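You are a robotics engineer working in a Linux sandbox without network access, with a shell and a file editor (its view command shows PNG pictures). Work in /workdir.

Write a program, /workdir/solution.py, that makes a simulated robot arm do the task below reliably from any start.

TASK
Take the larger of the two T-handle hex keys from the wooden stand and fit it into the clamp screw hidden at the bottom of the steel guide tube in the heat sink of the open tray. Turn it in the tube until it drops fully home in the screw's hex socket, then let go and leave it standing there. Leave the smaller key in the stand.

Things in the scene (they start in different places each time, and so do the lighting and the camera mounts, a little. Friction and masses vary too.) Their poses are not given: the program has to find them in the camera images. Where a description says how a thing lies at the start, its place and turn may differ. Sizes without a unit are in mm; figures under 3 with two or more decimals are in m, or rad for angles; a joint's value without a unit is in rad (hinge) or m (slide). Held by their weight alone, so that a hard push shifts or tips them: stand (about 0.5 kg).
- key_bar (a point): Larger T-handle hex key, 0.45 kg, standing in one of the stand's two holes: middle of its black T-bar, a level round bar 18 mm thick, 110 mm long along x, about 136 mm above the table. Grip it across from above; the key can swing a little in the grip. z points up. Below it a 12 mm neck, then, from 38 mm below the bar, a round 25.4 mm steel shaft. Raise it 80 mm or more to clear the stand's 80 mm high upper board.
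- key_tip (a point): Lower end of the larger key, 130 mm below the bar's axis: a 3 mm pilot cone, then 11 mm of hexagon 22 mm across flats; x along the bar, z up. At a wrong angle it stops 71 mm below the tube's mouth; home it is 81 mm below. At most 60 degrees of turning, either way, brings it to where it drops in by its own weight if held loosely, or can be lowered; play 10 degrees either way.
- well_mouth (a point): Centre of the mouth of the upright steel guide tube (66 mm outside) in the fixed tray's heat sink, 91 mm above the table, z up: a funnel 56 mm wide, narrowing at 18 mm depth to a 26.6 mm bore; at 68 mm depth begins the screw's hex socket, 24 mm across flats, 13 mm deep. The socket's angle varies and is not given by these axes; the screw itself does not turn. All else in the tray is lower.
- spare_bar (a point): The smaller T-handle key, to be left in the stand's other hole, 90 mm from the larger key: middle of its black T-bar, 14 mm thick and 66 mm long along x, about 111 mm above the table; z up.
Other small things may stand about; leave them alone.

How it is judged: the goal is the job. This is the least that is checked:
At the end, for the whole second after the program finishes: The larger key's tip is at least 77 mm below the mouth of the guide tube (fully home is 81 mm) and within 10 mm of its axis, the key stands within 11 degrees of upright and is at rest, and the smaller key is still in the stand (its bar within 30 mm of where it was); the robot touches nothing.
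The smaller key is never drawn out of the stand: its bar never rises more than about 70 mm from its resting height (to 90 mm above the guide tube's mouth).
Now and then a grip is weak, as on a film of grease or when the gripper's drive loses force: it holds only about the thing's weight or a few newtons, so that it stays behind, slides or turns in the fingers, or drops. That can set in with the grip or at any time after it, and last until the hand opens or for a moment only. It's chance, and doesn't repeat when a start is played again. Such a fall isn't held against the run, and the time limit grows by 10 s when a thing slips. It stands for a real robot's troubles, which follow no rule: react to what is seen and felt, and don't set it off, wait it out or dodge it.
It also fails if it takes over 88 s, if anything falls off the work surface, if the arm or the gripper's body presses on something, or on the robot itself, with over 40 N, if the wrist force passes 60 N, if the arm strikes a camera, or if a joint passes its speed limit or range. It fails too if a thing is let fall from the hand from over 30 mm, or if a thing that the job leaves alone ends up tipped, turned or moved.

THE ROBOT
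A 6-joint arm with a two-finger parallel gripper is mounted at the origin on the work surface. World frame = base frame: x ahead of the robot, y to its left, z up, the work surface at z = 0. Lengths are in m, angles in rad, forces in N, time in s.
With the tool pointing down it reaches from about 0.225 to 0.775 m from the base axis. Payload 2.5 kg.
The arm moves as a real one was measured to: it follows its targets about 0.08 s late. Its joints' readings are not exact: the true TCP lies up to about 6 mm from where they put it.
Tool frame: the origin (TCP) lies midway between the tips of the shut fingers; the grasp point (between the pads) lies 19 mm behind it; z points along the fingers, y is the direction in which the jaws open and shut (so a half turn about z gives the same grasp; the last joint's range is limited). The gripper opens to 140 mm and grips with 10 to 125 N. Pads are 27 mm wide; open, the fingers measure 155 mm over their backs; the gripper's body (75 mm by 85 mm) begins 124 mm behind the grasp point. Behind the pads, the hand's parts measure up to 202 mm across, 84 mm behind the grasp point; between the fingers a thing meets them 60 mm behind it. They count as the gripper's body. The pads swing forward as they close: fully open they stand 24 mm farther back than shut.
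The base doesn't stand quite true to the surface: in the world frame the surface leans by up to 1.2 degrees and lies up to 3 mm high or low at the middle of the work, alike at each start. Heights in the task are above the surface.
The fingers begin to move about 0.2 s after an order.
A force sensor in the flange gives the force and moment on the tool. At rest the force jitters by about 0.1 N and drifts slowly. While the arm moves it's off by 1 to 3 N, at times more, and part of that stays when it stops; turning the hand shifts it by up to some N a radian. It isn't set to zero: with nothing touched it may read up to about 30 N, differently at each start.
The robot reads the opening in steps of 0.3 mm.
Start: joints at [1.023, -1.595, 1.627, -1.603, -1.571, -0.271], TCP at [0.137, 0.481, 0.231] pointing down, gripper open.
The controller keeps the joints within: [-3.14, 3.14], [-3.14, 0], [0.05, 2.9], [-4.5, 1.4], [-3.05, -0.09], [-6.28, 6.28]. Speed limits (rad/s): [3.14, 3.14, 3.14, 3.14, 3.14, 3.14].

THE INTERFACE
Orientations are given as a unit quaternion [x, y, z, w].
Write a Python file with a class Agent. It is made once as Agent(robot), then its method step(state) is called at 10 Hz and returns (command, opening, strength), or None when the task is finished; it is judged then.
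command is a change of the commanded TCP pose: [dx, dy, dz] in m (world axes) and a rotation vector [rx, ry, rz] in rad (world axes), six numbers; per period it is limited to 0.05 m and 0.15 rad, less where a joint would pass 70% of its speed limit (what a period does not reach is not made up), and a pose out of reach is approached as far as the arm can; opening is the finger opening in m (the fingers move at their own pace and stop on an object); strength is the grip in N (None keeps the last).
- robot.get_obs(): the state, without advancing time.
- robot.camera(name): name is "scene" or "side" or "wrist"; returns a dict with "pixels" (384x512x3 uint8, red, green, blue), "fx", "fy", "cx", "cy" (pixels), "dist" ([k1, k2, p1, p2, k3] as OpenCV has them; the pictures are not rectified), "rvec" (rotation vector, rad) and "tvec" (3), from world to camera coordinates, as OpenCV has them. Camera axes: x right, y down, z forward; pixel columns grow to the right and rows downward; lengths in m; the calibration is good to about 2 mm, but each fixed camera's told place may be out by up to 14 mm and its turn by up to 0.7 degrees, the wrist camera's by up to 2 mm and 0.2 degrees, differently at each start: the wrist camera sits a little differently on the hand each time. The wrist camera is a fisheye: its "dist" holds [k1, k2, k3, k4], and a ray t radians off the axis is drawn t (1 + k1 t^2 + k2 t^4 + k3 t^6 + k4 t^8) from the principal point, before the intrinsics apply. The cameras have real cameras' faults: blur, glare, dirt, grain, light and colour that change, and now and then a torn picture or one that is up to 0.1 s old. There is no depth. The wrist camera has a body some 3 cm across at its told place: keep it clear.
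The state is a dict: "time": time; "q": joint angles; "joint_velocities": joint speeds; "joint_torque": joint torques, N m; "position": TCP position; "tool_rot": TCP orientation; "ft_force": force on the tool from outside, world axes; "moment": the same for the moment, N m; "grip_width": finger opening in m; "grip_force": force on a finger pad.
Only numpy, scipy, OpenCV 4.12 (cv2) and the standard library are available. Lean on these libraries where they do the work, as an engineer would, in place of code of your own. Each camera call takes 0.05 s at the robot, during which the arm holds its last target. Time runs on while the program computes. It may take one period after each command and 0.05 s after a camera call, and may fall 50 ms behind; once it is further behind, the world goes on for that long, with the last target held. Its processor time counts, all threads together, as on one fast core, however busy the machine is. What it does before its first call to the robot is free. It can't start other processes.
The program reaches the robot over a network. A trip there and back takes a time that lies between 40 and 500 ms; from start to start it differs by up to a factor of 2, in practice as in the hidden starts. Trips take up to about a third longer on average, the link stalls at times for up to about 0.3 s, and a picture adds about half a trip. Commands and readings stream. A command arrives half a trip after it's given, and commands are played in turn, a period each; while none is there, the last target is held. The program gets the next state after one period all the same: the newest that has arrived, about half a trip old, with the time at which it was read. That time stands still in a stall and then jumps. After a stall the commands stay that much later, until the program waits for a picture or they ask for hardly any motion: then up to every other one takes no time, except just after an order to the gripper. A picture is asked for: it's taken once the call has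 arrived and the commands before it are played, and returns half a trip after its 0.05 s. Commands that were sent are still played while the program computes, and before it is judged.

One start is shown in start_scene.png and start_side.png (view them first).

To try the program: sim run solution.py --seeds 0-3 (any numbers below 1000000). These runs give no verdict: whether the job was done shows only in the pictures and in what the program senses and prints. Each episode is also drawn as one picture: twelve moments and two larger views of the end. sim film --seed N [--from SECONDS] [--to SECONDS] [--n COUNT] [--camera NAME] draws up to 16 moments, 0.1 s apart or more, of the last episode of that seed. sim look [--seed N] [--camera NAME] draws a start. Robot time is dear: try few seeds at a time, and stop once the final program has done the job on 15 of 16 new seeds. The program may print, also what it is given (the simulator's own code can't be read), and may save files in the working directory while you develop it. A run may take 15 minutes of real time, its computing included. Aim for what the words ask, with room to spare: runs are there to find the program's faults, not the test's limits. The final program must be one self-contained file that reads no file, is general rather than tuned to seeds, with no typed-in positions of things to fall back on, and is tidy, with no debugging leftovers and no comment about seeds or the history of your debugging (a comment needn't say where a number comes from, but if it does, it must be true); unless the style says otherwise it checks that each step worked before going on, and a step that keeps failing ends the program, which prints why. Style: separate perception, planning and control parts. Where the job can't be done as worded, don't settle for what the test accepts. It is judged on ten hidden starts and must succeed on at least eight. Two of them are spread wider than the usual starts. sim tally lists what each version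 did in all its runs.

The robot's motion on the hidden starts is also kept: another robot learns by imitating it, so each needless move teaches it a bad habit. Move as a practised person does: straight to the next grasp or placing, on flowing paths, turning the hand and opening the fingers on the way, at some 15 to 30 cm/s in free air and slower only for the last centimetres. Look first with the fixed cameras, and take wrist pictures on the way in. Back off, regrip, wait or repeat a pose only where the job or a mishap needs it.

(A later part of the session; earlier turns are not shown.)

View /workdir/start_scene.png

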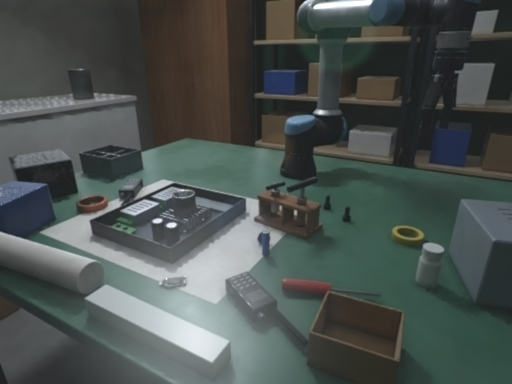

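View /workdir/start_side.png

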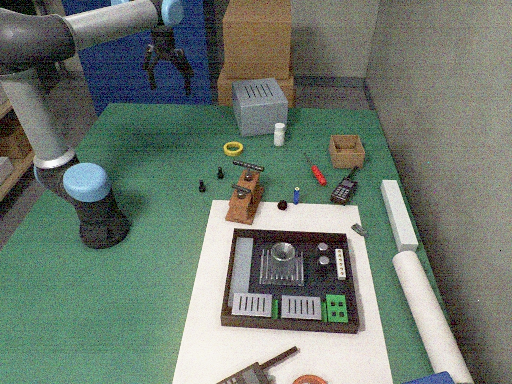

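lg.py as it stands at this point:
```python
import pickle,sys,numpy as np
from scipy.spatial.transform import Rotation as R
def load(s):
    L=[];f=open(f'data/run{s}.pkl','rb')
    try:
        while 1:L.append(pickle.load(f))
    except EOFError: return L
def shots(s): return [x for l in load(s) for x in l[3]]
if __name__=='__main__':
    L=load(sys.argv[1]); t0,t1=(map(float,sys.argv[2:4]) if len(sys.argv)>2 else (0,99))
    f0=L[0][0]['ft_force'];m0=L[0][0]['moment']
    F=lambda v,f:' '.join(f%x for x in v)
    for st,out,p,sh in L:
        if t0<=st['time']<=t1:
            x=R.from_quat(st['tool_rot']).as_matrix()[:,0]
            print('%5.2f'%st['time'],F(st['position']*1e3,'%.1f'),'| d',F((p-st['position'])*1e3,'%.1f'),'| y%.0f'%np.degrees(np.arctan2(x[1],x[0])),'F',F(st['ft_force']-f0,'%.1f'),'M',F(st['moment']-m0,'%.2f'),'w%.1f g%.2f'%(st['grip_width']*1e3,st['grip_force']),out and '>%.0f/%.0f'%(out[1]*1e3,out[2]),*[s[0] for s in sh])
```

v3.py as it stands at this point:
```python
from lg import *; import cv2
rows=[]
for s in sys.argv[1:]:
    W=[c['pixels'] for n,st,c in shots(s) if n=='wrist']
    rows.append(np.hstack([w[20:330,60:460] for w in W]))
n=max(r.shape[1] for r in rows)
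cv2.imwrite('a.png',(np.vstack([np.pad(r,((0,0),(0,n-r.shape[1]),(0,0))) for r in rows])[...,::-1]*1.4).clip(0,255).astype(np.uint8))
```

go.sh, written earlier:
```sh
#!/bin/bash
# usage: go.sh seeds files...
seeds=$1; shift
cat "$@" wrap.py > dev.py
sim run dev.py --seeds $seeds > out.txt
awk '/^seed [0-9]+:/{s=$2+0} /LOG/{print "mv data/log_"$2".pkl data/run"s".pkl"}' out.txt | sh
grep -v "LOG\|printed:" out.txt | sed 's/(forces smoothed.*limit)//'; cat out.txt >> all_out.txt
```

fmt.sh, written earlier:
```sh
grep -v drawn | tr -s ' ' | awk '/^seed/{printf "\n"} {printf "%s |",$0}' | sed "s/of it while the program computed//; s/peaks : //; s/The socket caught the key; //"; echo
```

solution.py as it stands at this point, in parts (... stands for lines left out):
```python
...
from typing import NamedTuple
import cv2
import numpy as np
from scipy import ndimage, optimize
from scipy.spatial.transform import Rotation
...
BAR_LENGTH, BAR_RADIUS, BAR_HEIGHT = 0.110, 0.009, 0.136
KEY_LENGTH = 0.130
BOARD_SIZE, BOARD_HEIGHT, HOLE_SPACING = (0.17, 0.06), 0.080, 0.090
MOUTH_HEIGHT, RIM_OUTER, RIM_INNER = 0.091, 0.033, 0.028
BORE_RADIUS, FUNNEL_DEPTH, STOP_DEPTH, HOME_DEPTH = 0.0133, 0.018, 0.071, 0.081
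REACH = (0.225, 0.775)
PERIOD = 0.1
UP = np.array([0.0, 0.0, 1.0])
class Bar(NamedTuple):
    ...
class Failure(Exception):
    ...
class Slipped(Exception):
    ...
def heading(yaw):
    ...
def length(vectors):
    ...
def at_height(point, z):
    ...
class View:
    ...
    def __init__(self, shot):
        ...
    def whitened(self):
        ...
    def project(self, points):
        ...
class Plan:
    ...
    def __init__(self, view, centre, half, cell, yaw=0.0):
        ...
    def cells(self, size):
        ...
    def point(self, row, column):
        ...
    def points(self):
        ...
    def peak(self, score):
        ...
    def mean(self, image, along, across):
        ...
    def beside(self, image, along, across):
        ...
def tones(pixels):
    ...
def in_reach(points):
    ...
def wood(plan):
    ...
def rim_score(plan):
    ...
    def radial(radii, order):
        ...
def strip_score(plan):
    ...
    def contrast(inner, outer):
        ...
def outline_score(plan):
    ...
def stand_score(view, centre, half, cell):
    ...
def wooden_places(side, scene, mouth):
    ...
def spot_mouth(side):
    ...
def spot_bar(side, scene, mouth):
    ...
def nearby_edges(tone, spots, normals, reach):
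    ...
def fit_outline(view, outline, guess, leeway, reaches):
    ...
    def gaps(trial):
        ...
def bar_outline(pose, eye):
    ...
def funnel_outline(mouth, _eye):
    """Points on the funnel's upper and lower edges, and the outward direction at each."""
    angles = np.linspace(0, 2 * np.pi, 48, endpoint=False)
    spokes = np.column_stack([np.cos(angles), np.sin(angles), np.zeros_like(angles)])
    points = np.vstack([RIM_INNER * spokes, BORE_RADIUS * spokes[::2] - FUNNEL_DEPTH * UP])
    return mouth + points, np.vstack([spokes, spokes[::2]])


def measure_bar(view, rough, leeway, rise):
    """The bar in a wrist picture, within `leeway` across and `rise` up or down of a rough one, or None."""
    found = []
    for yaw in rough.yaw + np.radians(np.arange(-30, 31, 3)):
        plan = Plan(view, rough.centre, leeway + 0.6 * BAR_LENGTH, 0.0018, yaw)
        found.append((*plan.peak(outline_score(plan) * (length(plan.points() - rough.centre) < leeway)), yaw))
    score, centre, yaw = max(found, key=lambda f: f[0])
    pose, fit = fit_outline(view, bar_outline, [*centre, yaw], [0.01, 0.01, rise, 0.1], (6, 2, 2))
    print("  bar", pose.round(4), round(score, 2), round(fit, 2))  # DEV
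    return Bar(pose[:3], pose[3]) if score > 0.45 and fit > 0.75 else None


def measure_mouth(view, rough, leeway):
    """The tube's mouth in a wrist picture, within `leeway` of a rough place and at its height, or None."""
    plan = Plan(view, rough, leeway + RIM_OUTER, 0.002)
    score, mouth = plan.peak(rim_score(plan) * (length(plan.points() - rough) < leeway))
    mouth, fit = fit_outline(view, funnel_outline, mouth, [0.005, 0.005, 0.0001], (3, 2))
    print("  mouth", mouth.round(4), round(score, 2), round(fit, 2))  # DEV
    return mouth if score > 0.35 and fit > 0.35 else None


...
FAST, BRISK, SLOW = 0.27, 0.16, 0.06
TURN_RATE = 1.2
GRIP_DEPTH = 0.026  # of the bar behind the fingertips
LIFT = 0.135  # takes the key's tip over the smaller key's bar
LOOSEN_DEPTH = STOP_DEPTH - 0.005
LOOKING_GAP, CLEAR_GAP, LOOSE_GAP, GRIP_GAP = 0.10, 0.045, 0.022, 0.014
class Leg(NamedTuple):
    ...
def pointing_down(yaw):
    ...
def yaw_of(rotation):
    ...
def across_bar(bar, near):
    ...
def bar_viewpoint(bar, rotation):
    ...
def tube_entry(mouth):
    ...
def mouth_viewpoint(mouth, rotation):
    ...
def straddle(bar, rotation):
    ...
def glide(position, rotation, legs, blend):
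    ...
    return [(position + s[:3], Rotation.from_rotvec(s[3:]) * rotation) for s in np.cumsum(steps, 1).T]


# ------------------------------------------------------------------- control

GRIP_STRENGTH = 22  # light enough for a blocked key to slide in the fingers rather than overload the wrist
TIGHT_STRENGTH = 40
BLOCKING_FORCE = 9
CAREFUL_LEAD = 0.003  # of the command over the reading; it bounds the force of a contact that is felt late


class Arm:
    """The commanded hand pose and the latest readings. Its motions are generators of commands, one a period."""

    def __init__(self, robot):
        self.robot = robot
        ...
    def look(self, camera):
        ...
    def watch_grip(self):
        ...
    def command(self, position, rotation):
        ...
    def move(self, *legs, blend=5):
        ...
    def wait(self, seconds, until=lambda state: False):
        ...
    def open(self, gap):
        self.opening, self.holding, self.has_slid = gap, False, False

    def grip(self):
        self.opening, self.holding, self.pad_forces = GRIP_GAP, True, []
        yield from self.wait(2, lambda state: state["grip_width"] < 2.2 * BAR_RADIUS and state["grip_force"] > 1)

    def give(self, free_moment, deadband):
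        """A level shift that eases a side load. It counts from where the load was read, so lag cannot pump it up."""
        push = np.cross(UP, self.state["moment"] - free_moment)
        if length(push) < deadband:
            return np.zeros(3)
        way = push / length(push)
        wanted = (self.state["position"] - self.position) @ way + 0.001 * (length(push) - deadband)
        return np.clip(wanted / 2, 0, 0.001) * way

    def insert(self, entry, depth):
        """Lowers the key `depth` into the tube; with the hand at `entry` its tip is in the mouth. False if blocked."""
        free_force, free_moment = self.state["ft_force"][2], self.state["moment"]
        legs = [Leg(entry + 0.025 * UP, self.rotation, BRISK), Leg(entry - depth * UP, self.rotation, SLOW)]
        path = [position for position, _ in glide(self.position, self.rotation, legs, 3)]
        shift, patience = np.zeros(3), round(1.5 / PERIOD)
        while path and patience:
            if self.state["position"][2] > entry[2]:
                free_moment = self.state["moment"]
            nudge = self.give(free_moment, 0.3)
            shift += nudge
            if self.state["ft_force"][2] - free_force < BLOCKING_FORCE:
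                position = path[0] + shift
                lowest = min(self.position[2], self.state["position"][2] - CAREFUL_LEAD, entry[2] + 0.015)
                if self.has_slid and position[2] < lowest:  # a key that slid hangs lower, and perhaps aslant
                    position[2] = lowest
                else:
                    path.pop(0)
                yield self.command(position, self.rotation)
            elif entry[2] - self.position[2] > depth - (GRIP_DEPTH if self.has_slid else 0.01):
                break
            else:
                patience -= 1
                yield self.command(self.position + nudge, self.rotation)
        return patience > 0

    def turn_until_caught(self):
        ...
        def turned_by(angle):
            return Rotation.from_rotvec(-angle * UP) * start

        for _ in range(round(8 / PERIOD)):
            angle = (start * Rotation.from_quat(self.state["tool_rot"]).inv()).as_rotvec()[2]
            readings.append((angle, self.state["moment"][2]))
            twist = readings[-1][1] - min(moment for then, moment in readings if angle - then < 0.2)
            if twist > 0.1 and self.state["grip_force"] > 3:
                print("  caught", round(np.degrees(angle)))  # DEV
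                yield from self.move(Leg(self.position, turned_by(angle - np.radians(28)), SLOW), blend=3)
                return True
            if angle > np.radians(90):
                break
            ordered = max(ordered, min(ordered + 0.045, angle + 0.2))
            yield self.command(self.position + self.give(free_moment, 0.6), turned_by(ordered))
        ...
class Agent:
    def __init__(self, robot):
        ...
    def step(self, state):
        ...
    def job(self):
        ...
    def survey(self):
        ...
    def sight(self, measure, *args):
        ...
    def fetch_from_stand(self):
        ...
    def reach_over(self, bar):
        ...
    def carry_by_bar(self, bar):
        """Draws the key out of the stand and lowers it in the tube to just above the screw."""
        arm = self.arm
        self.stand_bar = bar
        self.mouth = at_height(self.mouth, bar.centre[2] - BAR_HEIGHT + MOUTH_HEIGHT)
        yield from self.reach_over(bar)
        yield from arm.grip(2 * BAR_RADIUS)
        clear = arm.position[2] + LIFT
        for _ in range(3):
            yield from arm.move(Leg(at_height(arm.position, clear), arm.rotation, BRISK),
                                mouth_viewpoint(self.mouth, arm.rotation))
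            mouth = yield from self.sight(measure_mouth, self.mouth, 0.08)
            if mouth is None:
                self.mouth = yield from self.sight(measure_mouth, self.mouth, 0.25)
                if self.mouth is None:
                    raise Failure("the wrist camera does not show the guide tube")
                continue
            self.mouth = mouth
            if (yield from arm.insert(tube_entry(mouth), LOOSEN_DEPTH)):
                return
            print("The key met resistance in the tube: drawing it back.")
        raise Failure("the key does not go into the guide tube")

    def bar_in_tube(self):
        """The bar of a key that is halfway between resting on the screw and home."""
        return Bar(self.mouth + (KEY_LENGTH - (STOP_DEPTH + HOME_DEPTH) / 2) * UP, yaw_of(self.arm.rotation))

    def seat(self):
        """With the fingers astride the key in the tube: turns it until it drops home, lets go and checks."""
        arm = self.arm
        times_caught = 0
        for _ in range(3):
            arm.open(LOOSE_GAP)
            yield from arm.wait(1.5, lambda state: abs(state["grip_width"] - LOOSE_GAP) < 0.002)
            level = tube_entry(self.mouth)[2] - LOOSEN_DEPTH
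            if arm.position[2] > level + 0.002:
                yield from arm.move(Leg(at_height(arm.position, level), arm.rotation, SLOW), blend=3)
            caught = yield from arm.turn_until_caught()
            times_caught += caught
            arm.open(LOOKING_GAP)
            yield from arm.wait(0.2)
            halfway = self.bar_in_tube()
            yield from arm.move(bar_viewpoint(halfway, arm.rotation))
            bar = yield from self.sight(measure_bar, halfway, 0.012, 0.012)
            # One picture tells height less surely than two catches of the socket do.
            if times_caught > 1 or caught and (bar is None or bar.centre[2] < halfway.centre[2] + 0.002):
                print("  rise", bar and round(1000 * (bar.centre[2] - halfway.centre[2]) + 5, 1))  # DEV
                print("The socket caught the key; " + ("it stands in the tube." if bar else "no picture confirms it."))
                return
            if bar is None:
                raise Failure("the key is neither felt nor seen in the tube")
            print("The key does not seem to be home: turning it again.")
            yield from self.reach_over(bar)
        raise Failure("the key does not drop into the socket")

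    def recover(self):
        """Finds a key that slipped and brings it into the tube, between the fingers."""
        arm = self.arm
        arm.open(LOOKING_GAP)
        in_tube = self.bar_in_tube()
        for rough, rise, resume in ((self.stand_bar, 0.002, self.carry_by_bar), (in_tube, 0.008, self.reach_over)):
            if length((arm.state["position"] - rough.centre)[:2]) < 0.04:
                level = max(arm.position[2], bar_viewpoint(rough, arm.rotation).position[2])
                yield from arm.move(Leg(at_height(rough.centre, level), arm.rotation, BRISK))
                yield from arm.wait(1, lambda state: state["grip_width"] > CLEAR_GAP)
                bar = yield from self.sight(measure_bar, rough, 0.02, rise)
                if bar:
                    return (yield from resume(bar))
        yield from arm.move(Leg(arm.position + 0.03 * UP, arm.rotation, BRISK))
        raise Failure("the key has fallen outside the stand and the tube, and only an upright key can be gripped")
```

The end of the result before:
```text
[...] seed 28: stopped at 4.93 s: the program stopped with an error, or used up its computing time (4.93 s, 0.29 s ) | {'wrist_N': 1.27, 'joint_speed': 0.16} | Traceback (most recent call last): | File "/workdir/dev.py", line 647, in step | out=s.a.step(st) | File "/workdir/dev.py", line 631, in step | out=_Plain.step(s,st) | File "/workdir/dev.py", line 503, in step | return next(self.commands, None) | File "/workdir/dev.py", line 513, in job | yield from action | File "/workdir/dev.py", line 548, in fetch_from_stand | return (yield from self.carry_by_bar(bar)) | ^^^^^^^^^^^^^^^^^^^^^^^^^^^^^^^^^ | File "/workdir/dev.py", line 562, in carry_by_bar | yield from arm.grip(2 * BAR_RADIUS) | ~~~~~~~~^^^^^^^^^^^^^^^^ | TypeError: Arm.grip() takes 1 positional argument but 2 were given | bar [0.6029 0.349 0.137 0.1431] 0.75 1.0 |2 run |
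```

```bash
cd /workdir; sed -i 's/arm.grip(2 \* BAR_RADIUS)/arm.grip()/' solution.py
for t in "shallow 44" "flag 44-45" "off 46-48" "noturn 24-25" "tube 27-28"; do set -- $t; echo "== $1"; ./go.sh $2 solution.py i_$1.py | sh fmt.sh; grep -q Traceback out.txt && break; done
```

```text
== shallow

seed 44: ran (16.21 s, 0.3 s ) | {'wrist_N': 10.09, 'joint_speed': 0.33} | bar [0.511 0.2075 0.141 3.0278] 0.86 1.0 | mouth [ 0.5461 -0.0953 0.0959] 0.72 0.82 | caught 44 | bar [ 0.5462 -0.0955 0.1427 -0.4893] 0.62 0.98 | rise -2.2 | it stands in the tube. |1 run |
== flag

seed 44: ran (24.58 s, 0.3 s ) | {'wrist_N': 6.95, 'joint_speed': 0.34} | bar [0.511 0.2075 0.141 3.0278] 0.86 1.0 | mouth [ 0.5461 -0.0953 0.0959] 0.71 0.85 | caught 45 | bar [ 0.5459 -0.0952 0.1419 -0.5066] 0.64 0.98 | rise -3.0 | it stands in the tube. |
seed 45: ran (27.73 s, 0.32 s ) | {'wrist_N': 21.29, 'joint_speed': 0.33} | bar [0.4776 0.144 0.1352 2.9226] 0.72 1.0 | The key slipped from the fingers at 5.9 s. | bar [0.4776 0.1437 0.1358 2.9193] 0.84 1.0 | mouth [ 0.498 -0.24 0.0907] 0.51 0.86 | caught 26 | bar [ 0.4965 -0.2399 0.1425 -0.3372] 0.77 0.98 | rise 2.8 | it stands in the tube. |2 run |
== off

seed 46: ran (15.54 s, 0.29 s ) | {'wrist_N': 10.13, 'joint_speed': 0.33} | bar [0.5704 0.1955 0.1361 2.8828] 0.87 0.98 | mouth [ 0.5216 -0.1547 0.0912] 0.44 0.83 | caught 12 | bar [ 0.5209 -0.1541 0.1432 -0.0998] 0.89 1.0 | rise 3.0 | it stands in the tube. |
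seed 47: ran (15.7 s, 0.33 s ) | {'wrist_N': 14.32, 'joint_speed': 0.34} | bar [0.4639 0.3006 0.1389 0.5165] 0.73 0.95 | mouth [ 0.6257 -0.155 0.0938] 0.91 0.89 | caught 9 | bar [ 0.6234 -0.1553 0.1383 0.7873] 0.59 0.86 | rise -4.5 | it stands in the tube. |
seed 48: ran (16.13 s, 0.32 s ) | {'wrist_N': 10.31, 'joint_speed': 0.34} | bar [0.4876 0.0851 0.1381 2.7375] 0.83 1.0 | mouth [ 0.5842 -0.1662 0.093 ] 0.65 0.89 | caught 19 | bar [ 0.5831 -0.1663 0.1425 -0.3812] 0.66 1.0 | rise 0.5 | it stands in the tube. |3 run |
== noturn

seed 24: ran (28.18 s, 0.42 s ) | {'wrist_N': 10.17, 'joint_speed': 0.34} | bar [0.5912 0.2369 0.137 2.7661] 0.84 1.0 | mouth [ 0.4992 -0.2022 0.0921] 0.58 0.85 | bar [ 0.5016 -0.2019 0.1552 -0.3717] 0.71 1.0 | The key does not seem to be home: turning it again. | bar [ 0.4962 -0.2052 0.1396 -2.0991] 0.81 0.91 | The key does not seem to be home: turning it again. | caught 16 | bar [ 0.4973 -0.2056 0.1366 -2.0391] 0.81 1.0 | rise -4.5 | it stands in the tube. |
seed 25: ran (22.0 s, 0.3 s ) | {'wrist_N': 6.37, 'joint_speed': 0.35} | bar [0.4925 0.0847 0.1368 0.4311] 0.9 1.0 | mouth [ 0.4285 -0.1378 0.0917] 0.81 0.94 | bar [ 0.4237 -0.1388 0.1507 0.426 ] 0.79 0.98 | The key does not seem to be home: turning it again. | caught 65 | bar [ 0.4278 -0.1374 0.1431 -0.3384] 0.79 0.98 | rise 2.4 | it stands in the tube. |2 run |
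== tube

seed 27: ran (19.36 s, 0.28 s ) | {'wrist_N': 4.85, 'joint_speed': 0.34} | bar [0.4283 0.2207 0.1382 2.7473] 0.85 1.0 | mouth [ 0.5372 -0.1258 0.0931] 0.63 0.74 | The key slipped from the fingers at 10.1 s. | bar [ 0.5344 -0.1258 0.1429 -0.5521] 0.8 1.0 | caught 45 | bar [ 0.534 -0.1249 0.1419 -0.9409] 0.66 1.0 | rise -0.1 | it stands in the tube. |
seed 28: ran (14.32 s, 0.29 s ) | {'wrist_N': 6.65, 'joint_speed': 0.21} | bar [0.6029 0.349 0.137 0.1432] 0.74 1.0 | mouth [0.5316 0.0108 0.0919] 0.62 0.85 | The key slipped from the fingers at 9.9 s. | bar [ 0.5295 0.0105 0.1397 -0.4711] 0.36 1.0 | bar [ 0.5294 0.0105 0.1393 -0.4717] 0.36 1.0 | bar [ 0.5294 0.0105 0.1393 -0.4711] 0.36 1.0 | Stopped: the key has fallen outside the stand and the tube, and only an upright key can be gripped. |2 run |
```

```bash
cd /workdir; python3 lg.py 24 15.5 27| cut -d'|' -f1,3 | grep -v ">100\|>45"; echo; python3 lg.py 27 12.5 17| cut -d'|' -f1,3| grep -v ">100\|>45"; python3 v3.py 24 27
```

View /workdir/a.png

```text
15.52 501.6 -201.9 129.2 | y-21 F 2.2 1.9 0.3 M 0.31 0.09 0.11 w22.0 g0.00 >22/22
15.62 501.6 -201.9 129.2 | y-21 F 2.0 1.8 -0.0 M 0.31 0.08 0.11 w22.0 g0.00 >22/22
15.72 501.6 -201.9 129.2 | y-22 F 2.0 1.5 -0.3 M 0.30 0.07 0.13 w22.0 g0.00 >22/22
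15.81 501.6 -201.9 129.2 | y-23 F 1.1 1.7 0.9 M 0.31 0.09 0.15 w22.0 g0.00 >22/22
15.92 501.6 -201.9 129.2 | y-26 F 1.7 0.6 0.3 M 0.27 0.08 0.14 w22.0 g0.08 >22/22
16.02 501.6 -201.9 129.2 | y-29 F 1.5 1.9 -0.4 M 0.30 0.06 0.12 w22.0 g0.06 >22/22
16.11 501.6 -201.9 129.2 | y-31 F 0.9 0.5 0.6 M 0.20 0.14 0.14 w22.0 g0.27 >22/22
16.22 501.6 -201.9 129.2 | y-33 F 1.3 0.8 -0.0 M 0.26 0.16 0.17 w22.0 g0.55 >22/22
16.32 501.5 -201.9 129.2 | y-35 F 1.2 1.3 -1.2 M 0.23 0.20 0.15 w22.0 g0.69 >22/22
16.42 501.5 -201.9 129.2 | y-37 F 1.4 1.1 0.1 M 0.17 0.31 0.15 w22.0 g0.94 >22/22
16.52 501.5 -202.0 129.2 | y-40 F 0.8 0.1 0.8 M 0.08 0.43 0.16 w22.0 g1.27 >22/22
16.62 501.4 -202.0 129.2 | y-42 F 0.5 0.0 -0.3 M -0.03 0.54 0.16 w22.0 g1.53 >22/22
16.73 501.4 -202.1 129.2 | y-44 F -0.4 -0.2 0.6 M -0.10 0.65 0.18 w22.0 g1.78 >22/22
16.81 501.3 -202.1 129.2 | y-46 F -0.1 0.0 -0.4 M -0.15 0.74 0.17 w22.0 g1.97 >22/22
16.92 501.2 -202.1 129.1 | y-49 F -1.3 -1.6 -0.3 M -0.25 0.92 0.19 w22.0 g2.40 >22/22
17.02 501.2 -202.2 129.1 | y-51 F -0.8 -1.6 -0.8 M -0.43 1.03 0.20 w22.0 g2.83 >22/22
17.10 501.1 -202.3 129.1 | y-53 F -0.8 -1.8 -1.6 M -0.61 1.09 0.19 w22.0 g3.10 >22/22
17.20 501.0 -202.4 129.1 | y-55 F -1.0 -2.8 -1.7 M -0.73 1.06 0.21 w22.0 g3.14 >22/22
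17.31 500.8 -202.5 129.0 | y-57 F -1.9 -2.4 -1.6 M -0.77 0.98 0.23 w22.0 g3.02 >22/22
17.42 500.6 -202.6 129.0 | y-60 F -0.7 -3.5 -2.6 M -0.79 0.88 0.20 w22.0 g2.79 >22/22
17.52 500.4 -202.7 129.0 | y-62 F 0.3 -1.7 -3.6 M -0.50 0.66 0.15 w22.0 g1.76 >22/22
17.61 500.3 -202.8 128.9 | y-64 F -0.2 -1.8 -4.3 M -0.57 0.69 0.17 w22.0 g1.86 >22/22
17.72 500.0 -203.0 128.9 | y-67 F 0.1 -2.1 -3.9 M -0.59 0.71 0.15 w22.0 g2.04 >22/22
17.82 500.0 -203.1 128.9 | y-69 F 0.6 -1.8 -2.9 M -0.44 0.56 0.15 w22.0 g1.76 >22/22
17.92 499.9 -203.3 129.0 | y-71 F 0.9 -3.4 -2.0 M -0.44 0.60 0.15 w22.0 g1.98 >22/22
18.02 499.8 -203.3 128.9 | y-74 F -0.8 -1.3 -1.9 M -0.34 0.88 0.15 w22.0 g2.23 >22/22
18.12 499.7 -203.5 129.0 | y-76 F -1.1 -1.0 -1.8 M -0.35 0.97 0.15 w22.0 g2.43 >22/22
18.21 499.6 -203.6 129.0 | y-78 F -1.2 -0.6 -2.1 M -0.35 0.95 0.15 w22.0 g2.37 >22/22
18.32 499.6 -203.7 129.0 | y-80 F -0.4 -1.7 -2.2 M -0.40 1.02 0.14 w22.0 g2.48 >22/22
18.41 499.5 -203.8 129.0 | y-82 F -1.1 -1.9 -1.2 M -0.40 1.04 0.12 w22.0 g2.45 >22/22
18.50 499.3 -203.9 129.0 | y-84 F -0.1 -2.0 -1.3 M -0.38 0.98 0.12 w22.0 g2.23 >22/22
18.61 499.2 -204.0 129.0 | y-87 F 0.4 -1.4 -2.1 M -0.30 0.85 0.09 w22.0 g1.86 >22/22
18.71 499.1 -204.1 129.0 | y-89 F 1.3 -1.9 -1.7 M -0.16 0.64 0.07 w22.0 g1.40 >22/22
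18.82 499.0 -204.2 129.1 | y-91 F 1.3 -1.2 -2.0 M -0.05 0.46 0.05 w22.0 g1.07 >22/22
18.92 498.8 -204.3 129.0 | y-93 F 0.7 -1.6 -1.9 M -0.09 0.59 0.08 w22.0 g1.30 >22/22
19.02 498.7 -204.4 129.0 | y-96 F 0.2 -2.3 -1.5 M -0.08 0.61 0.08 w22.0 g1.40 >22/22
19.12 498.6 -204.4 129.0 | y-98 F 0.2 -2.0 -1.4 M -0.08 0.70 0.07 w22.0 g1.62 >22/22
19.21 498.5 -204.5 129.0 | y-100 F -0.1 -1.7 -0.9 M -0.13 0.88 0.08 w22.0 g1.88 >22/22
19.32 498.5 -204.5 129.0 | y-103 F -1.2 -2.8 -1.8 M -0.17 1.08 0.08 w22.0 g2.13 >22/22
19.42 498.3 -204.5 128.9 | y-105 F -2.1 -1.4 -1.8 M -0.15 1.17 0.10 w22.0 g2.17 >22/22
19.51 498.3 -204.6 128.9 | y-107 F -1.5 -0.9 -1.5 M -0.11 1.11 0.07 w22.0 g1.97 >22/22
19.62 498.4 -204.5 129.0 | y-109 F 2.1 -1.1 -1.3 M 0.21 0.22 0.01 w22.0 g0.66 >22/22
22.38 496.3 -205.1 146.6 | y-120 F 2.4 -0.5 -0.1 M 0.35 -0.25 -0.02 w45.0 g0.00 >22/22
22.48 496.2 -205.2 136.3 | y-120 F 3.3 -0.6 -0.2 M 0.37 -0.27 -0.04 w45.0 g0.00 >22/22
22.59 496.1 -205.1 124.1 | y-120 F 2.3 -0.2 -0.4 M 0.38 -0.27 -0.04 w45.0 g0.00 >22/22
22.68 496.1 -205.1 117.4 | y-120 F 3.2 -0.7 -0.4 M 0.36 -0.26 -0.04 w45.0 g0.00 >22/22
22.79 496.1 -205.1 113.9 | y-120 F 2.6 -0.4 -0.7 M 0.36 -0.26 -0.04 w45.0 g0.00 >22/22
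22.89 496.1 -205.1 113.5 | y-120 F 2.5 -0.6 -0.1 M 0.35 -0.26 -0.03 w45.0 g0.00 >22/22
22.99 496.2 -205.2 113.6 | y-120 F 2.8 -0.2 -0.2 M 0.35 -0.26 -0.03 w26.7 g0.00 >22/22
23.08 496.2 -205.1 113.6 | y-120 F 2.8 -0.0 -0.1 M 0.38 -0.27 -0.03 w22.0 g0.10 >22/22
23.19 496.2 -205.1 113.5 | y-120 F 2.7 -0.1 -0.2 M 0.40 -0.20 -0.03 w22.0 g0.11 >22/22
23.28 496.2 -205.1 113.6 | y-120 F 2.5 -0.0 0.0 M 0.39 -0.21 -0.04 w22.0 g0.11 >22/22
23.38 496.2 -205.1 113.6 | y-120 F 2.4 -0.1 -0.1 M 0.40 -0.21 -0.03 w22.0 g0.11 >22/22
23.49 496.2 -205.1 113.6 | y-121 F 1.7 -0.6 -0.1 M 0.40 -0.20 -0.02 w22.0 g0.12 >22/22
23.57 496.2 -205.1 113.6 | y-122 F 1.6 -0.1 0.2 M 0.38 -0.20 -0.01 w22.0 g0.12 >22/22
23.68 496.2 -205.1 113.6 | y-125 F 3.8 -1.1 -0.2 M 0.35 -0.20 -0.06 w22.0 g0.12 >22/22
23.79 496.1 -205.2 113.5 | y-128 F 1.0 -1.2 -0.0 M 0.29 0.18 -0.04 w22.0 g0.58 >22/22
23.89 496.0 -205.2 113.5 | y-130 F 0.3 -0.5 1.2 M 0.35 0.54 -0.02 w22.0 g1.11 >22/22
23.99 495.8 -205.2 113.5 | y-132 F -1.5 -0.8 1.4 M 0.36 1.09 0.00 w22.0 g1.86 >22/22
24.09 495.7 -205.2 113.5 | y-134 F -4.3 0.0 2.4 M 0.45 1.49 0.08 w22.0 g2.80 >22/22
24.19 495.5 -205.2 113.4 | y-136 F -5.1 -0.8 3.0 M 0.55 2.08 0.09 w22.0 g3.95 >22/22
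24.29 495.3 -205.2 113.4 | y-138 F -6.5 -0.2 3.9 M 0.64 2.57 0.20 w22.0 g6.27 >22/22
24.39 495.1 -205.2 113.5 | y-141 F -6.5 -0.4 4.4 M 0.69 2.42 0.33 w22.0 g8.99 >22/22
24.49 494.9 -205.1 113.5 | y-143 F -3.8 -0.5 3.8 M 0.65 1.71 0.41 w22.0 g10.93 >22/22
24.59 494.7 -205.1 113.5 | y-144 F -1.0 -0.3 2.0 M 0.55 0.96 0.42 w22.0 g11.40 >22/22
24.69 494.7 -205.1 113.5 | y-143 F 0.0 -1.5 1.2 M 0.38 0.66 0.11 w22.0 g4.80 >22/22
24.79 494.9 -205.1 113.6 | y-139 F 1.8 -1.8 0.6 M 0.34 -0.30 -0.09 w22.0 g0.06 >22/22
24.89 495.0 -205.1 113.6 | y-133 F 1.5 -1.2 -0.4 M 0.32 -0.30 -0.09 w22.0 g0.00 >22/22
26.19 498.8 -202.8 188.5 | y-108 F 1.4 -1.3 1.3 M 0.39 -0.22 0.00 w100.1 g0.00 None wrist

12.60 534.3 -125.8 126.5 | y-32 F -4.0 0.2 -0.9 M -0.10 0.14 -0.08 w45.0 g0.00 >22/22
12.69 534.3 -125.7 120.2 | y-32 F -4.3 -0.3 -0.4 M -0.07 0.14 -0.07 w45.0 g0.00 >22/22
12.80 534.3 -125.7 117.1 | y-32 F -4.2 -0.1 0.2 M -0.09 0.13 -0.08 w45.0 g0.00 >22/22
12.90 534.4 -125.8 116.9 | y-32 F -3.9 -0.2 0.8 M -0.09 0.12 -0.07 w45.0 g0.00 >22/22
12.98 534.4 -125.8 116.9 | y-32 F -4.0 -0.3 0.7 M -0.10 0.12 -0.07 w28.9 g0.00 >22/22
13.10 534.4 -125.8 117.0 | y-32 F -3.9 -0.3 0.8 M -0.10 0.12 -0.08 w22.0 g0.00 >22/22
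13.20 534.4 -125.8 117.0 | y-32 F -3.6 -0.5 0.4 M -0.09 0.11 -0.07 w22.0 g0.00 >22/22
13.30 534.4 -125.8 117.0 | y-32 F -3.8 -0.4 0.6 M -0.09 0.12 -0.08 w22.0 g0.00 >22/22
13.39 534.4 -125.8 117.0 | y-32 F -3.8 -0.3 0.6 M -0.09 0.12 -0.07 w22.0 g0.00 >22/22
13.50 534.4 -125.8 116.9 | y-32 F -4.1 -0.4 0.4 M -0.09 0.13 -0.08 w22.0 g0.00 >22/22
13.60 534.4 -125.8 117.0 | y-35 F -3.6 -1.0 -0.2 M -0.09 0.13 -0.08 w22.0 g0.01 >22/22
13.68 534.4 -125.8 116.9 | y-37 F -4.1 0.8 0.2 M 0.09 0.16 -0.07 w22.0 g0.22 >22/22
13.78 534.4 -125.7 116.9 | y-39 F -4.1 0.4 0.1 M 0.12 0.14 -0.07 w22.0 g0.28 >22/22
13.90 534.4 -125.8 116.9 | y-42 F -4.9 -0.7 -0.4 M -0.09 0.16 -0.08 w22.0 g0.00 >22/22
13.99 534.4 -125.8 116.9 | y-44 F -4.2 -0.3 0.8 M -0.02 0.13 -0.09 w22.0 g0.10 >22/22
14.09 534.4 -125.8 117.0 | y-46 F -3.4 -0.2 0.3 M -0.08 0.14 -0.08 w22.0 g0.00 >22/22
14.20 534.4 -125.8 116.9 | y-49 F -4.0 -0.1 0.4 M -0.02 0.11 -0.08 w22.0 g0.13 >22/22
14.30 534.4 -125.8 117.0 | y-51 F -4.0 0.4 -0.4 M -0.02 0.12 -0.08 w22.0 g0.08 >22/22
14.40 534.4 -125.8 116.9 | y-54 F -3.9 -0.5 0.6 M -0.07 0.08 -0.08 w22.0 g0.09 >22/22
14.49 534.4 -125.8 117.0 | y-56 F -5.1 0.8 -0.0 M 0.01 0.12 -0.08 w22.0 g0.14 >22/22
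14.59 534.4 -125.8 117.0 | y-58 F -4.1 1.0 -0.3 M 0.09 0.11 -0.07 w22.0 g0.19 >22/22
14.69 534.4 -125.8 116.9 | y-60 F -4.5 1.0 1.1 M 0.07 0.14 -0.07 w22.0 g0.16 >22/22
14.79 534.4 -125.7 117.0 | y-63 F -4.6 0.9 1.2 M 0.09 0.13 -0.08 w22.0 g0.20 >22/22
14.90 534.4 -125.7 117.0 | y-65 F -5.5 1.7 0.2 M 0.12 0.14 -0.08 w22.0 g0.20 >22/22
14.98 534.4 -125.7 117.0 | y-67 F -4.8 1.1 0.1 M 0.12 0.13 -0.08 w22.0 g0.21 >22/22
15.09 534.4 -125.7 116.9 | y-69 F -5.4 0.9 0.5 M 0.12 0.14 -0.08 w22.0 g0.22 >22/22
15.19 534.4 -125.7 116.9 | y-72 F -4.7 1.3 0.4 M 0.19 0.10 -0.07 w22.0 g0.35 >22/22
15.29 534.5 -125.7 116.9 | y-74 F -4.2 2.4 0.6 M 0.30 0.07 -0.03 w22.0 g1.38 >22/22
15.40 534.5 -125.6 117.0 | y-77 F -4.4 1.5 0.6 M 0.28 0.08 0.08 w22.0 g3.67 >22/22
15.49 534.5 -125.6 117.0 | y-79 F -5.0 1.5 0.4 M 0.28 0.11 0.17 w22.0 g5.61 >22/22
15.60 534.5 -125.6 117.0 | y-81 F -4.3 1.6 0.4 M 0.29 0.10 0.31 w22.0 g8.34 >22/22
15.70 534.4 -125.6 117.0 | y-83 F -3.9 1.4 1.3 M 0.26 0.13 0.42 w22.0 g10.55 >22/22
15.79 534.5 -125.6 117.0 | y-85 F -4.8 2.5 0.5 M 0.17 0.10 0.40 w22.0 g10.88 >22/22
15.90 534.4 -125.7 117.0 | y-83 F -5.2 2.2 0.5 M 0.17 0.14 0.06 w22.0 g3.44 >22/22
16.00 534.4 -125.8 116.9 | y-79 F -4.7 0.8 0.9 M -0.06 0.18 -0.08 w22.0 g0.00 >22/22
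16.10 534.4 -125.8 117.0 | y-73 F -5.2 0.4 -0.0 M -0.06 0.20 -0.09 w22.0 g0.00 >22/22
```

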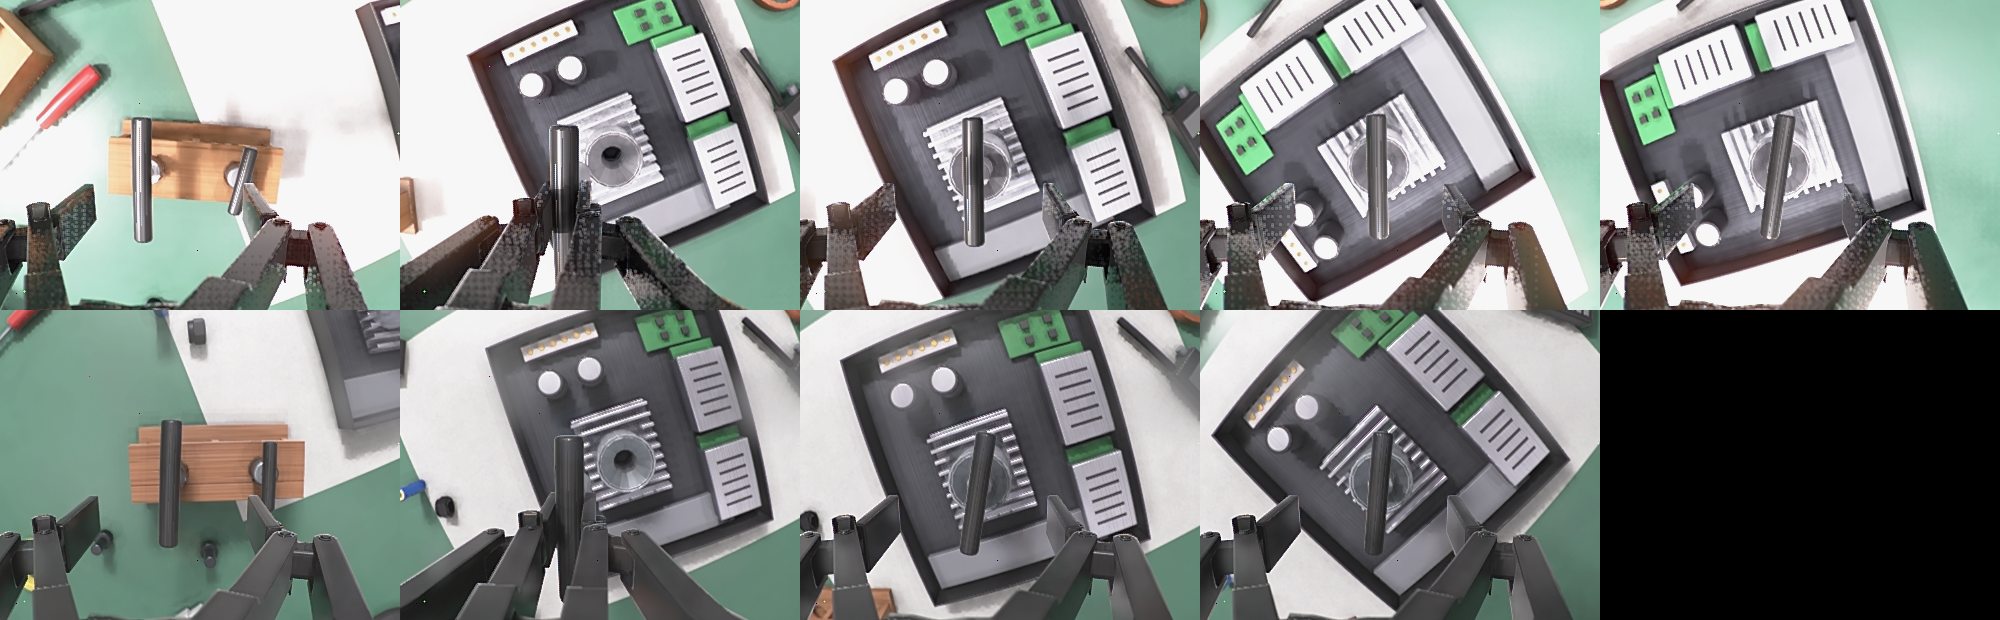

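```bash
cd /workdir; python3 - <<'E'
s=open('solution.py').read()
def rep(a,b):
    global s
    assert s.count(a)==1,a
    s=s.replace(a,b)
rep('''def measure_bar(view, rough, leeway, rise):
    """The bar in a wrist picture, within `leeway` across and `rise` up or down of a rough one, or None."""''','''def measure_bar(view, rough, leeway, rise, degrees=30):
    """The bar in a wrist picture, within `leeway` across, `rise` in height and `degrees` of a rough one, or None."""''')
rep("np.arange(-30, 31, 3)","np.arange(-degrees, degrees + 1, 3)")
rep("self.sight(measure_bar, rough, 0.02, rise)","self.sight(measure_bar, rough, 0.02, rise, 90)")
rep("score > 0.35 and fit > 0.35","score > 0.28 and fit > 0.5")
rep("def give(self, free_moment, deadband):","def give(self, free_moment):")
rep("if length(push) < deadband:","if length(push) < IDLE_MOMENT:")
rep("0.001 * (length(push) - deadband)","GIVE * (length(push) - IDLE_MOMENT)")
rep("give(free_moment, 0.3)","give(free_moment)"); rep("give(free_moment, 0.6)","give(free_moment)")
rep("BLOCKING_FORCE = 9\n","BLOCKING_FORCE = 9\nIDLE_MOMENT, GIVE = 0.3, 0.0015  # side loads beyond so many N m shift the hand by so many m per N m\n")
rep('''            if twist > 0.1 and self''','''            side_load = length((self.state["moment"] - free_moment)[:2])
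            if twist > 0.1 + 0.05 * side_load and self''')
rep('''    def seat(self):''','''    def reach_over_tube(self, bar):
        """The key leans a little in the bore, so the hand goes over the tube's axis, not the bar's middle."""
        yield from self.reach_over(Bar(self.bar_in_tube().centre, bar.yaw))

    def seat(self):''')
rep('''again.")
            yield from self.reach_over(bar)''','''again.")
            yield from self.reach_over_tube(bar)''')
rep('''        in_tube = self.bar_in_tube()
        for rough, rise, resume in ((self.stand_bar, 0.002, self.carry_by_bar), (in_tube, 0.008, self.reach_over)):''','''        places = (self.stand_bar, 0.001, self.carry_by_bar), (self.bar_in_tube(), 0.008, self.reach_over_tube)
        for rough, rise, resume in places:''')
a=s.index("            # One picture tells"); b=s.index("            print(\"The key does not seem")
s=s[:a]+'''            if bar is None and caught:
                print("Done: the socket caught the key, though no picture confirms it.")
                return
            if bar is None:
                raise Failure("the key is neither felt nor seen in the tube")
            depth = self.mouth[2] + KEY_LENGTH - bar.centre[2]
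            # A picture tells the depth less surely than two catches of the socket do.
            if times_caught > 1 or caught and depth > STOP_DEPTH + 0.004:
                print(f"Done: the socket caught the key, and its tip is seen about {1000 * depth:.0f} mm deep.")
                return
'''+s[b:]
s=''.join(l for l in s.splitlines(True) if '# DEV' not in l)
open('solution.py','w').write(s)
E
awk 'length>120' solution.py
for t in "noturn 24" "tube 28" "off 24-25"; do set -- $t; echo "== $1"; ./go.sh $2 solution.py i_$1.py | sh fmt.sh; grep -q Traceback out.txt && break; done; sed -n '/--- control/,$p' solution.py
```

```text
== noturn

seed 24: ran (22.31 s, 0.43 s ) | {'wrist_N': 7.97, 'joint_speed': 0.34} | The key does not seem to be home: turning it again. | Done: the socket caught the key, and its tip is seen about 77 mm deep. |1 run |
== tube

seed 28: ran (17.97 s, 0.38 s ) | {'wrist_N': 8.58, 'joint_speed': 0.36} | The key slipped from the fingers at 10.0 s. | Done: the socket caught the key, and its tip is seen about 83 mm deep. |1 run |
== off

seed 24: ran (23.26 s, 0.55 s ) | {'wrist_N': 5.64, 'joint_speed': 0.34} | The key slipped from the fingers at 7.0 s. | Done: the socket caught the key, and its tip is seen about 80 mm deep. |
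seed 25: ran (18.96 s, 0.32 s ) | {'wrist_N': 6.88, 'joint_speed': 0.34} | Done: the socket caught the key, and its tip is seen about 79 mm deep. |2 run |
# ------------------------------------------------------------------- control

GRIP_STRENGTH = 22  # light enough for a blocked key to slide in the fingers rather than overload the wrist
TIGHT_STRENGTH = 40
BLOCKING_FORCE = 9
IDLE_MOMENT, GIVE = 0.3, 0.0015  # side loads beyond so many N m shift the hand by so many m per N m
CAREFUL_LEAD = 0.003  # of the command over the reading; it bounds the force of a contact that is felt late


class Arm:
    """The commanded hand pose and the latest readings. Its motions are generators of commands, one a period."""

    def __init__(self, robot):
        self.robot = robot
        self.state = robot.get_obs()
        self.position = np.array(self.state["position"])
        self.rotation = Rotation.from_quat(self.state["tool_rot"])
        self.opening = self.state["grip_width"]
        self.holding = self.has_slid = False
        self.pad_forces = []

    def look(self, camera):
        view = View(self.robot.camera(camera))
        self.state = self.robot.get_obs()
        return view

    def watch_grip(self):
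        """The pad force dips when the key begins to slide, and the fingers close up once it is gone."""
        if self.state["grip_width"] < GRIP_GAP + 0.001:
            raise Slipped
        if self.state["grip_force"] > 0:
            self.pad_forces.append(self.state["grip_force"])
            self.has_slid |= len(self.pad_forces) > 3 and self.pad_forces[-1] < np.median(self.pad_forces[1:]) - 0.8

    def command(self, position, rotation):
        if self.holding:
            self.watch_grip()
        change = np.r_[position - self.position, (rotation * self.rotation.inv()).as_rotvec()]
        self.position, self.rotation = position, rotation
        return change, self.opening, TIGHT_STRENGTH if self.has_slid else GRIP_STRENGTH

    def move(self, *legs, blend=5):
        for pose in glide(self.position, self.rotation, legs, blend):
            yield self.command(*pose)

    def wait(self, seconds, until=lambda state: False):
        for _ in range(round(seconds / PERIOD)):
            if until(self.state):
                break
            yield self.command(self.position, self.rotation)

    def open(self, gap):
        self.opening, self.holding, self.has_slid = gap, False, False

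    def grip(self):
        self.opening, self.holding, self.pad_forces = GRIP_GAP, True, []
        yield from self.wait(2, lambda state: state["grip_width"] < 2.2 * BAR_RADIUS and state["grip_force"] > 1)

    def give(self, free_moment):
        """A level shift that eases a side load. It counts from where the load was read, so lag cannot pump it up."""
        push = np.cross(UP, self.state["moment"] - free_moment)
        if length(push) < IDLE_MOMENT:
            return np.zeros(3)
        way = push / length(push)
        wanted = (self.state["position"] - self.position) @ way + GIVE * (length(push) - IDLE_MOMENT)
        return np.clip(wanted / 2, 0, 0.001) * way

    def insert(self, entry, depth):
        """Lowers the key `depth` into the tube; with the hand at `entry` its tip is in the mouth. False if blocked."""
        free_force, free_moment = self.state["ft_force"][2], self.state["moment"]
        legs = [Leg(entry + 0.025 * UP, self.rotation, BRISK), Leg(entry - depth * UP, self.rotation, SLOW)]
        path = [position for position, _ in glide(self.position, self.rotation, legs, 3)]
        shift, patience = np.zeros(3), round(1.5 / PERIOD)
        while path and patience:
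            if self.state["position"][2] > entry[2]:
                free_moment = self.state["moment"]
            nudge = self.give(free_moment)
            shift += nudge
            if self.state["ft_force"][2] - free_force < BLOCKING_FORCE:
                position = path[0] + shift
                lowest = min(self.position[2], self.state["position"][2] - CAREFUL_LEAD, entry[2] + 0.015)
                if self.has_slid and position[2] < lowest:  # a key that slid hangs lower, and perhaps aslant
                    position[2] = lowest
                else:
                    path.pop(0)
                yield self.command(position, self.rotation)
            elif entry[2] - self.position[2] > depth - (GRIP_DEPTH if self.has_slid else 0.01):
                break
            else:
                patience -= 1
                yield self.command(self.position + nudge, self.rotation)
        return patience > 0

    def turn_until_caught(self):
        """Turns the loosely held key until the socket stops it, then eases it back into its play."""
        start, free_moment = self.rotation, self.state["moment"]
        ordered, readings = 0.0, []

        def turned_by(angle):
            return Rotation.from_rotvec(-angle * UP) * start

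        for _ in range(round(8 / PERIOD)):
            angle = (start * Rotation.from_quat(self.state["tool_rot"]).inv()).as_rotvec()[2]
            readings.append((angle, self.state["moment"][2]))
            twist = readings[-1][1] - min(moment for then, moment in readings if angle - then < 0.2)
            side_load = length((self.state["moment"] - free_moment)[:2])
            if twist > 0.1 + 0.05 * side_load and self.state["grip_force"] > 3:
                yield from self.move(Leg(self.position, turned_by(angle - np.radians(28)), SLOW), blend=3)
                return True
            if angle > np.radians(90):
                break
            ordered = max(ordered, min(ordered + 0.045, angle + 0.2))
            yield self.command(self.position + self.give(free_moment), turned_by(ordered))
        return False


# ------------------------------------------------------------------- the job

class Agent:
    def __init__(self, robot):
        self.arm = Arm(robot)
        self.stand_bar = self.mouth = None
        self.commands = self.job()

    def step(self, state):
        self.arm.state = state
        try:
            return next(self.commands, None)
        except Failure as why:
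            print(f"Stopped: {why}.")
            return None

    def job(self):
        self.survey()
        action = self.fetch_from_stand()
        for _ in range(6):
            try:
                yield from action
                break
            except Slipped:
                print(f"The key slipped from the fingers at {self.arm.state['time']:.1f} s.")
                action = self.recover()
        else:
            raise Failure("the key keeps slipping from the fingers")
        yield from self.seat()

    def survey(self):
        """Finds the tube and the key roughly with the fixed cameras."""
        for _ in range(4):
            side, scene = (self.arm.look(camera).whitened() for camera in ("side", "scene"))
            self.mouth = spot_mouth(side)
            self.stand_bar = None if self.mouth is None else spot_bar(side, scene, self.mouth)
            if self.stand_bar:
                return
        raise Failure(f"the fixed cameras do not show the {'guide tube' if self.mouth is None else 'larger key'}")

    def sight(self, measure, *args):
        """Lets the hand come to rest and measures in a wrist picture, taking others if that one is of no use."""
        yield from self.arm.wait(0.2)
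        for _ in range(3):
            found = measure(self.arm.look("wrist"), *args)
            if found is not None:
                break
        return found

    def fetch_from_stand(self):
        self.arm.open(LOOKING_GAP)
        for _ in range(2):
            x, y, _ = self.stand_bar.centre
            yield from self.arm.move(bar_viewpoint(self.stand_bar, across_bar(self.stand_bar, np.arctan2(y, x))))
            bar = yield from self.sight(measure_bar, self.stand_bar, 0.06, 0.005)
            if bar:
                return (yield from self.carry_by_bar(bar))
            self.survey()
        raise Failure("the wrist camera does not show the larger key in the stand")

    def reach_over(self, bar):
        self.arm.open(CLEAR_GAP)
        yield from self.arm.move(*straddle(bar, across_bar(bar, yaw_of(self.arm.rotation))), blend=3)

    def carry_by_bar(self, bar):
        """Draws the key out of the stand and lowers it in the tube to just above the screw."""
        arm = self.arm
        self.stand_bar = bar
        self.mouth = at_height(self.mouth, bar.centre[2] - BAR_HEIGHT + MOUTH_HEIGHT)
        yield from self.reach_over(bar)
        yield from arm.grip()
        clear = arm.position[2] + LIFT
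        for _ in range(3):
            yield from arm.move(Leg(at_height(arm.position, clear), arm.rotation, BRISK),
                                mouth_viewpoint(self.mouth, arm.rotation))
            mouth = yield from self.sight(measure_mouth, self.mouth, 0.08)
            if mouth is None:
                self.mouth = yield from self.sight(measure_mouth, self.mouth, 0.25)
                if self.mouth is None:
                    raise Failure("the wrist camera does not show the guide tube")
                continue
            self.mouth = mouth
            if (yield from arm.insert(tube_entry(mouth), LOOSEN_DEPTH)):
                return
            print("The key met resistance in the tube: drawing it back.")
        raise Failure("the key does not go into the guide tube")

    def bar_in_tube(self):
        """The bar of a key that is halfway between resting on the screw and home."""
        return Bar(self.mouth + (KEY_LENGTH - (STOP_DEPTH + HOME_DEPTH) / 2) * UP, yaw_of(self.arm.rotation))

    def reach_over_tube(self, bar):
        """The key leans a little in the bore, so the hand goes over the tube's axis, not the bar's middle."""
        yield from self.reach_over(Bar(self.bar_in_tube().centre, bar.yaw))

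    def seat(self):
        """With the fingers astride the key in the tube: turns it until it drops home, lets go and checks."""
        arm = self.arm
        times_caught = 0
        for _ in range(3):
            arm.open(LOOSE_GAP)
            yield from arm.wait(1.5, lambda state: abs(state["grip_width"] - LOOSE_GAP) < 0.002)
            level = tube_entry(self.mouth)[2] - LOOSEN_DEPTH
            if arm.position[2] > level + 0.002:
                yield from arm.move(Leg(at_height(arm.position, level), arm.rotation, SLOW), blend=3)
            caught = yield from arm.turn_until_caught()
            times_caught += caught
            arm.open(LOOKING_GAP)
            yield from arm.wait(0.2)
            halfway = self.bar_in_tube()
            yield from arm.move(bar_viewpoint(halfway, arm.rotation))
            bar = yield from self.sight(measure_bar, halfway, 0.012, 0.012)
            if bar is None and caught:
                print("Done: the socket caught the key, though no picture confirms it.")
                return
            if bar is None:
                raise Failure("the key is neither felt nor seen in the tube")
            depth = self.mouth[2] + KEY_LENGTH - bar.centre[2]
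            # A picture tells the depth less surely than two catches of the socket do.
            if times_caught > 1 or caught and depth > STOP_DEPTH + 0.004:
                print(f"Done: the socket caught the key, and its tip is seen about {1000 * depth:.0f} mm deep.")
                return
            print("The key does not seem to be home: turning it again.")
            yield from self.reach_over_tube(bar)
        raise Failure("the key does not drop into the socket")

    def recover(self):
        """Finds a key that slipped and brings it into the tube, between the fingers."""
        arm = self.arm
        arm.open(LOOKING_GAP)
        places = (self.stand_bar, 0.001, self.carry_by_bar), (self.bar_in_tube(), 0.008, self.reach_over_tube)
        for rough, rise, resume in places:
            if length((arm.state["position"] - rough.centre)[:2]) < 0.04:
                level = max(arm.position[2], bar_viewpoint(rough, arm.rotation).position[2])
                yield from arm.move(Leg(at_height(rough.centre, level), arm.rotation, BRISK))
                yield from arm.wait(1, lambda state: state["grip_width"] > CLEAR_GAP)
                bar = yield from self.sight(measure_bar, rough, 0.02, rise, 90)
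                if bar:
                    return (yield from resume(bar))
        yield from arm.move(Leg(arm.position + 0.03 * UP, arm.rotation, BRISK))
        raise Failure("the key has fallen outside the stand and the tube, and only an upright key can be gripped")
```

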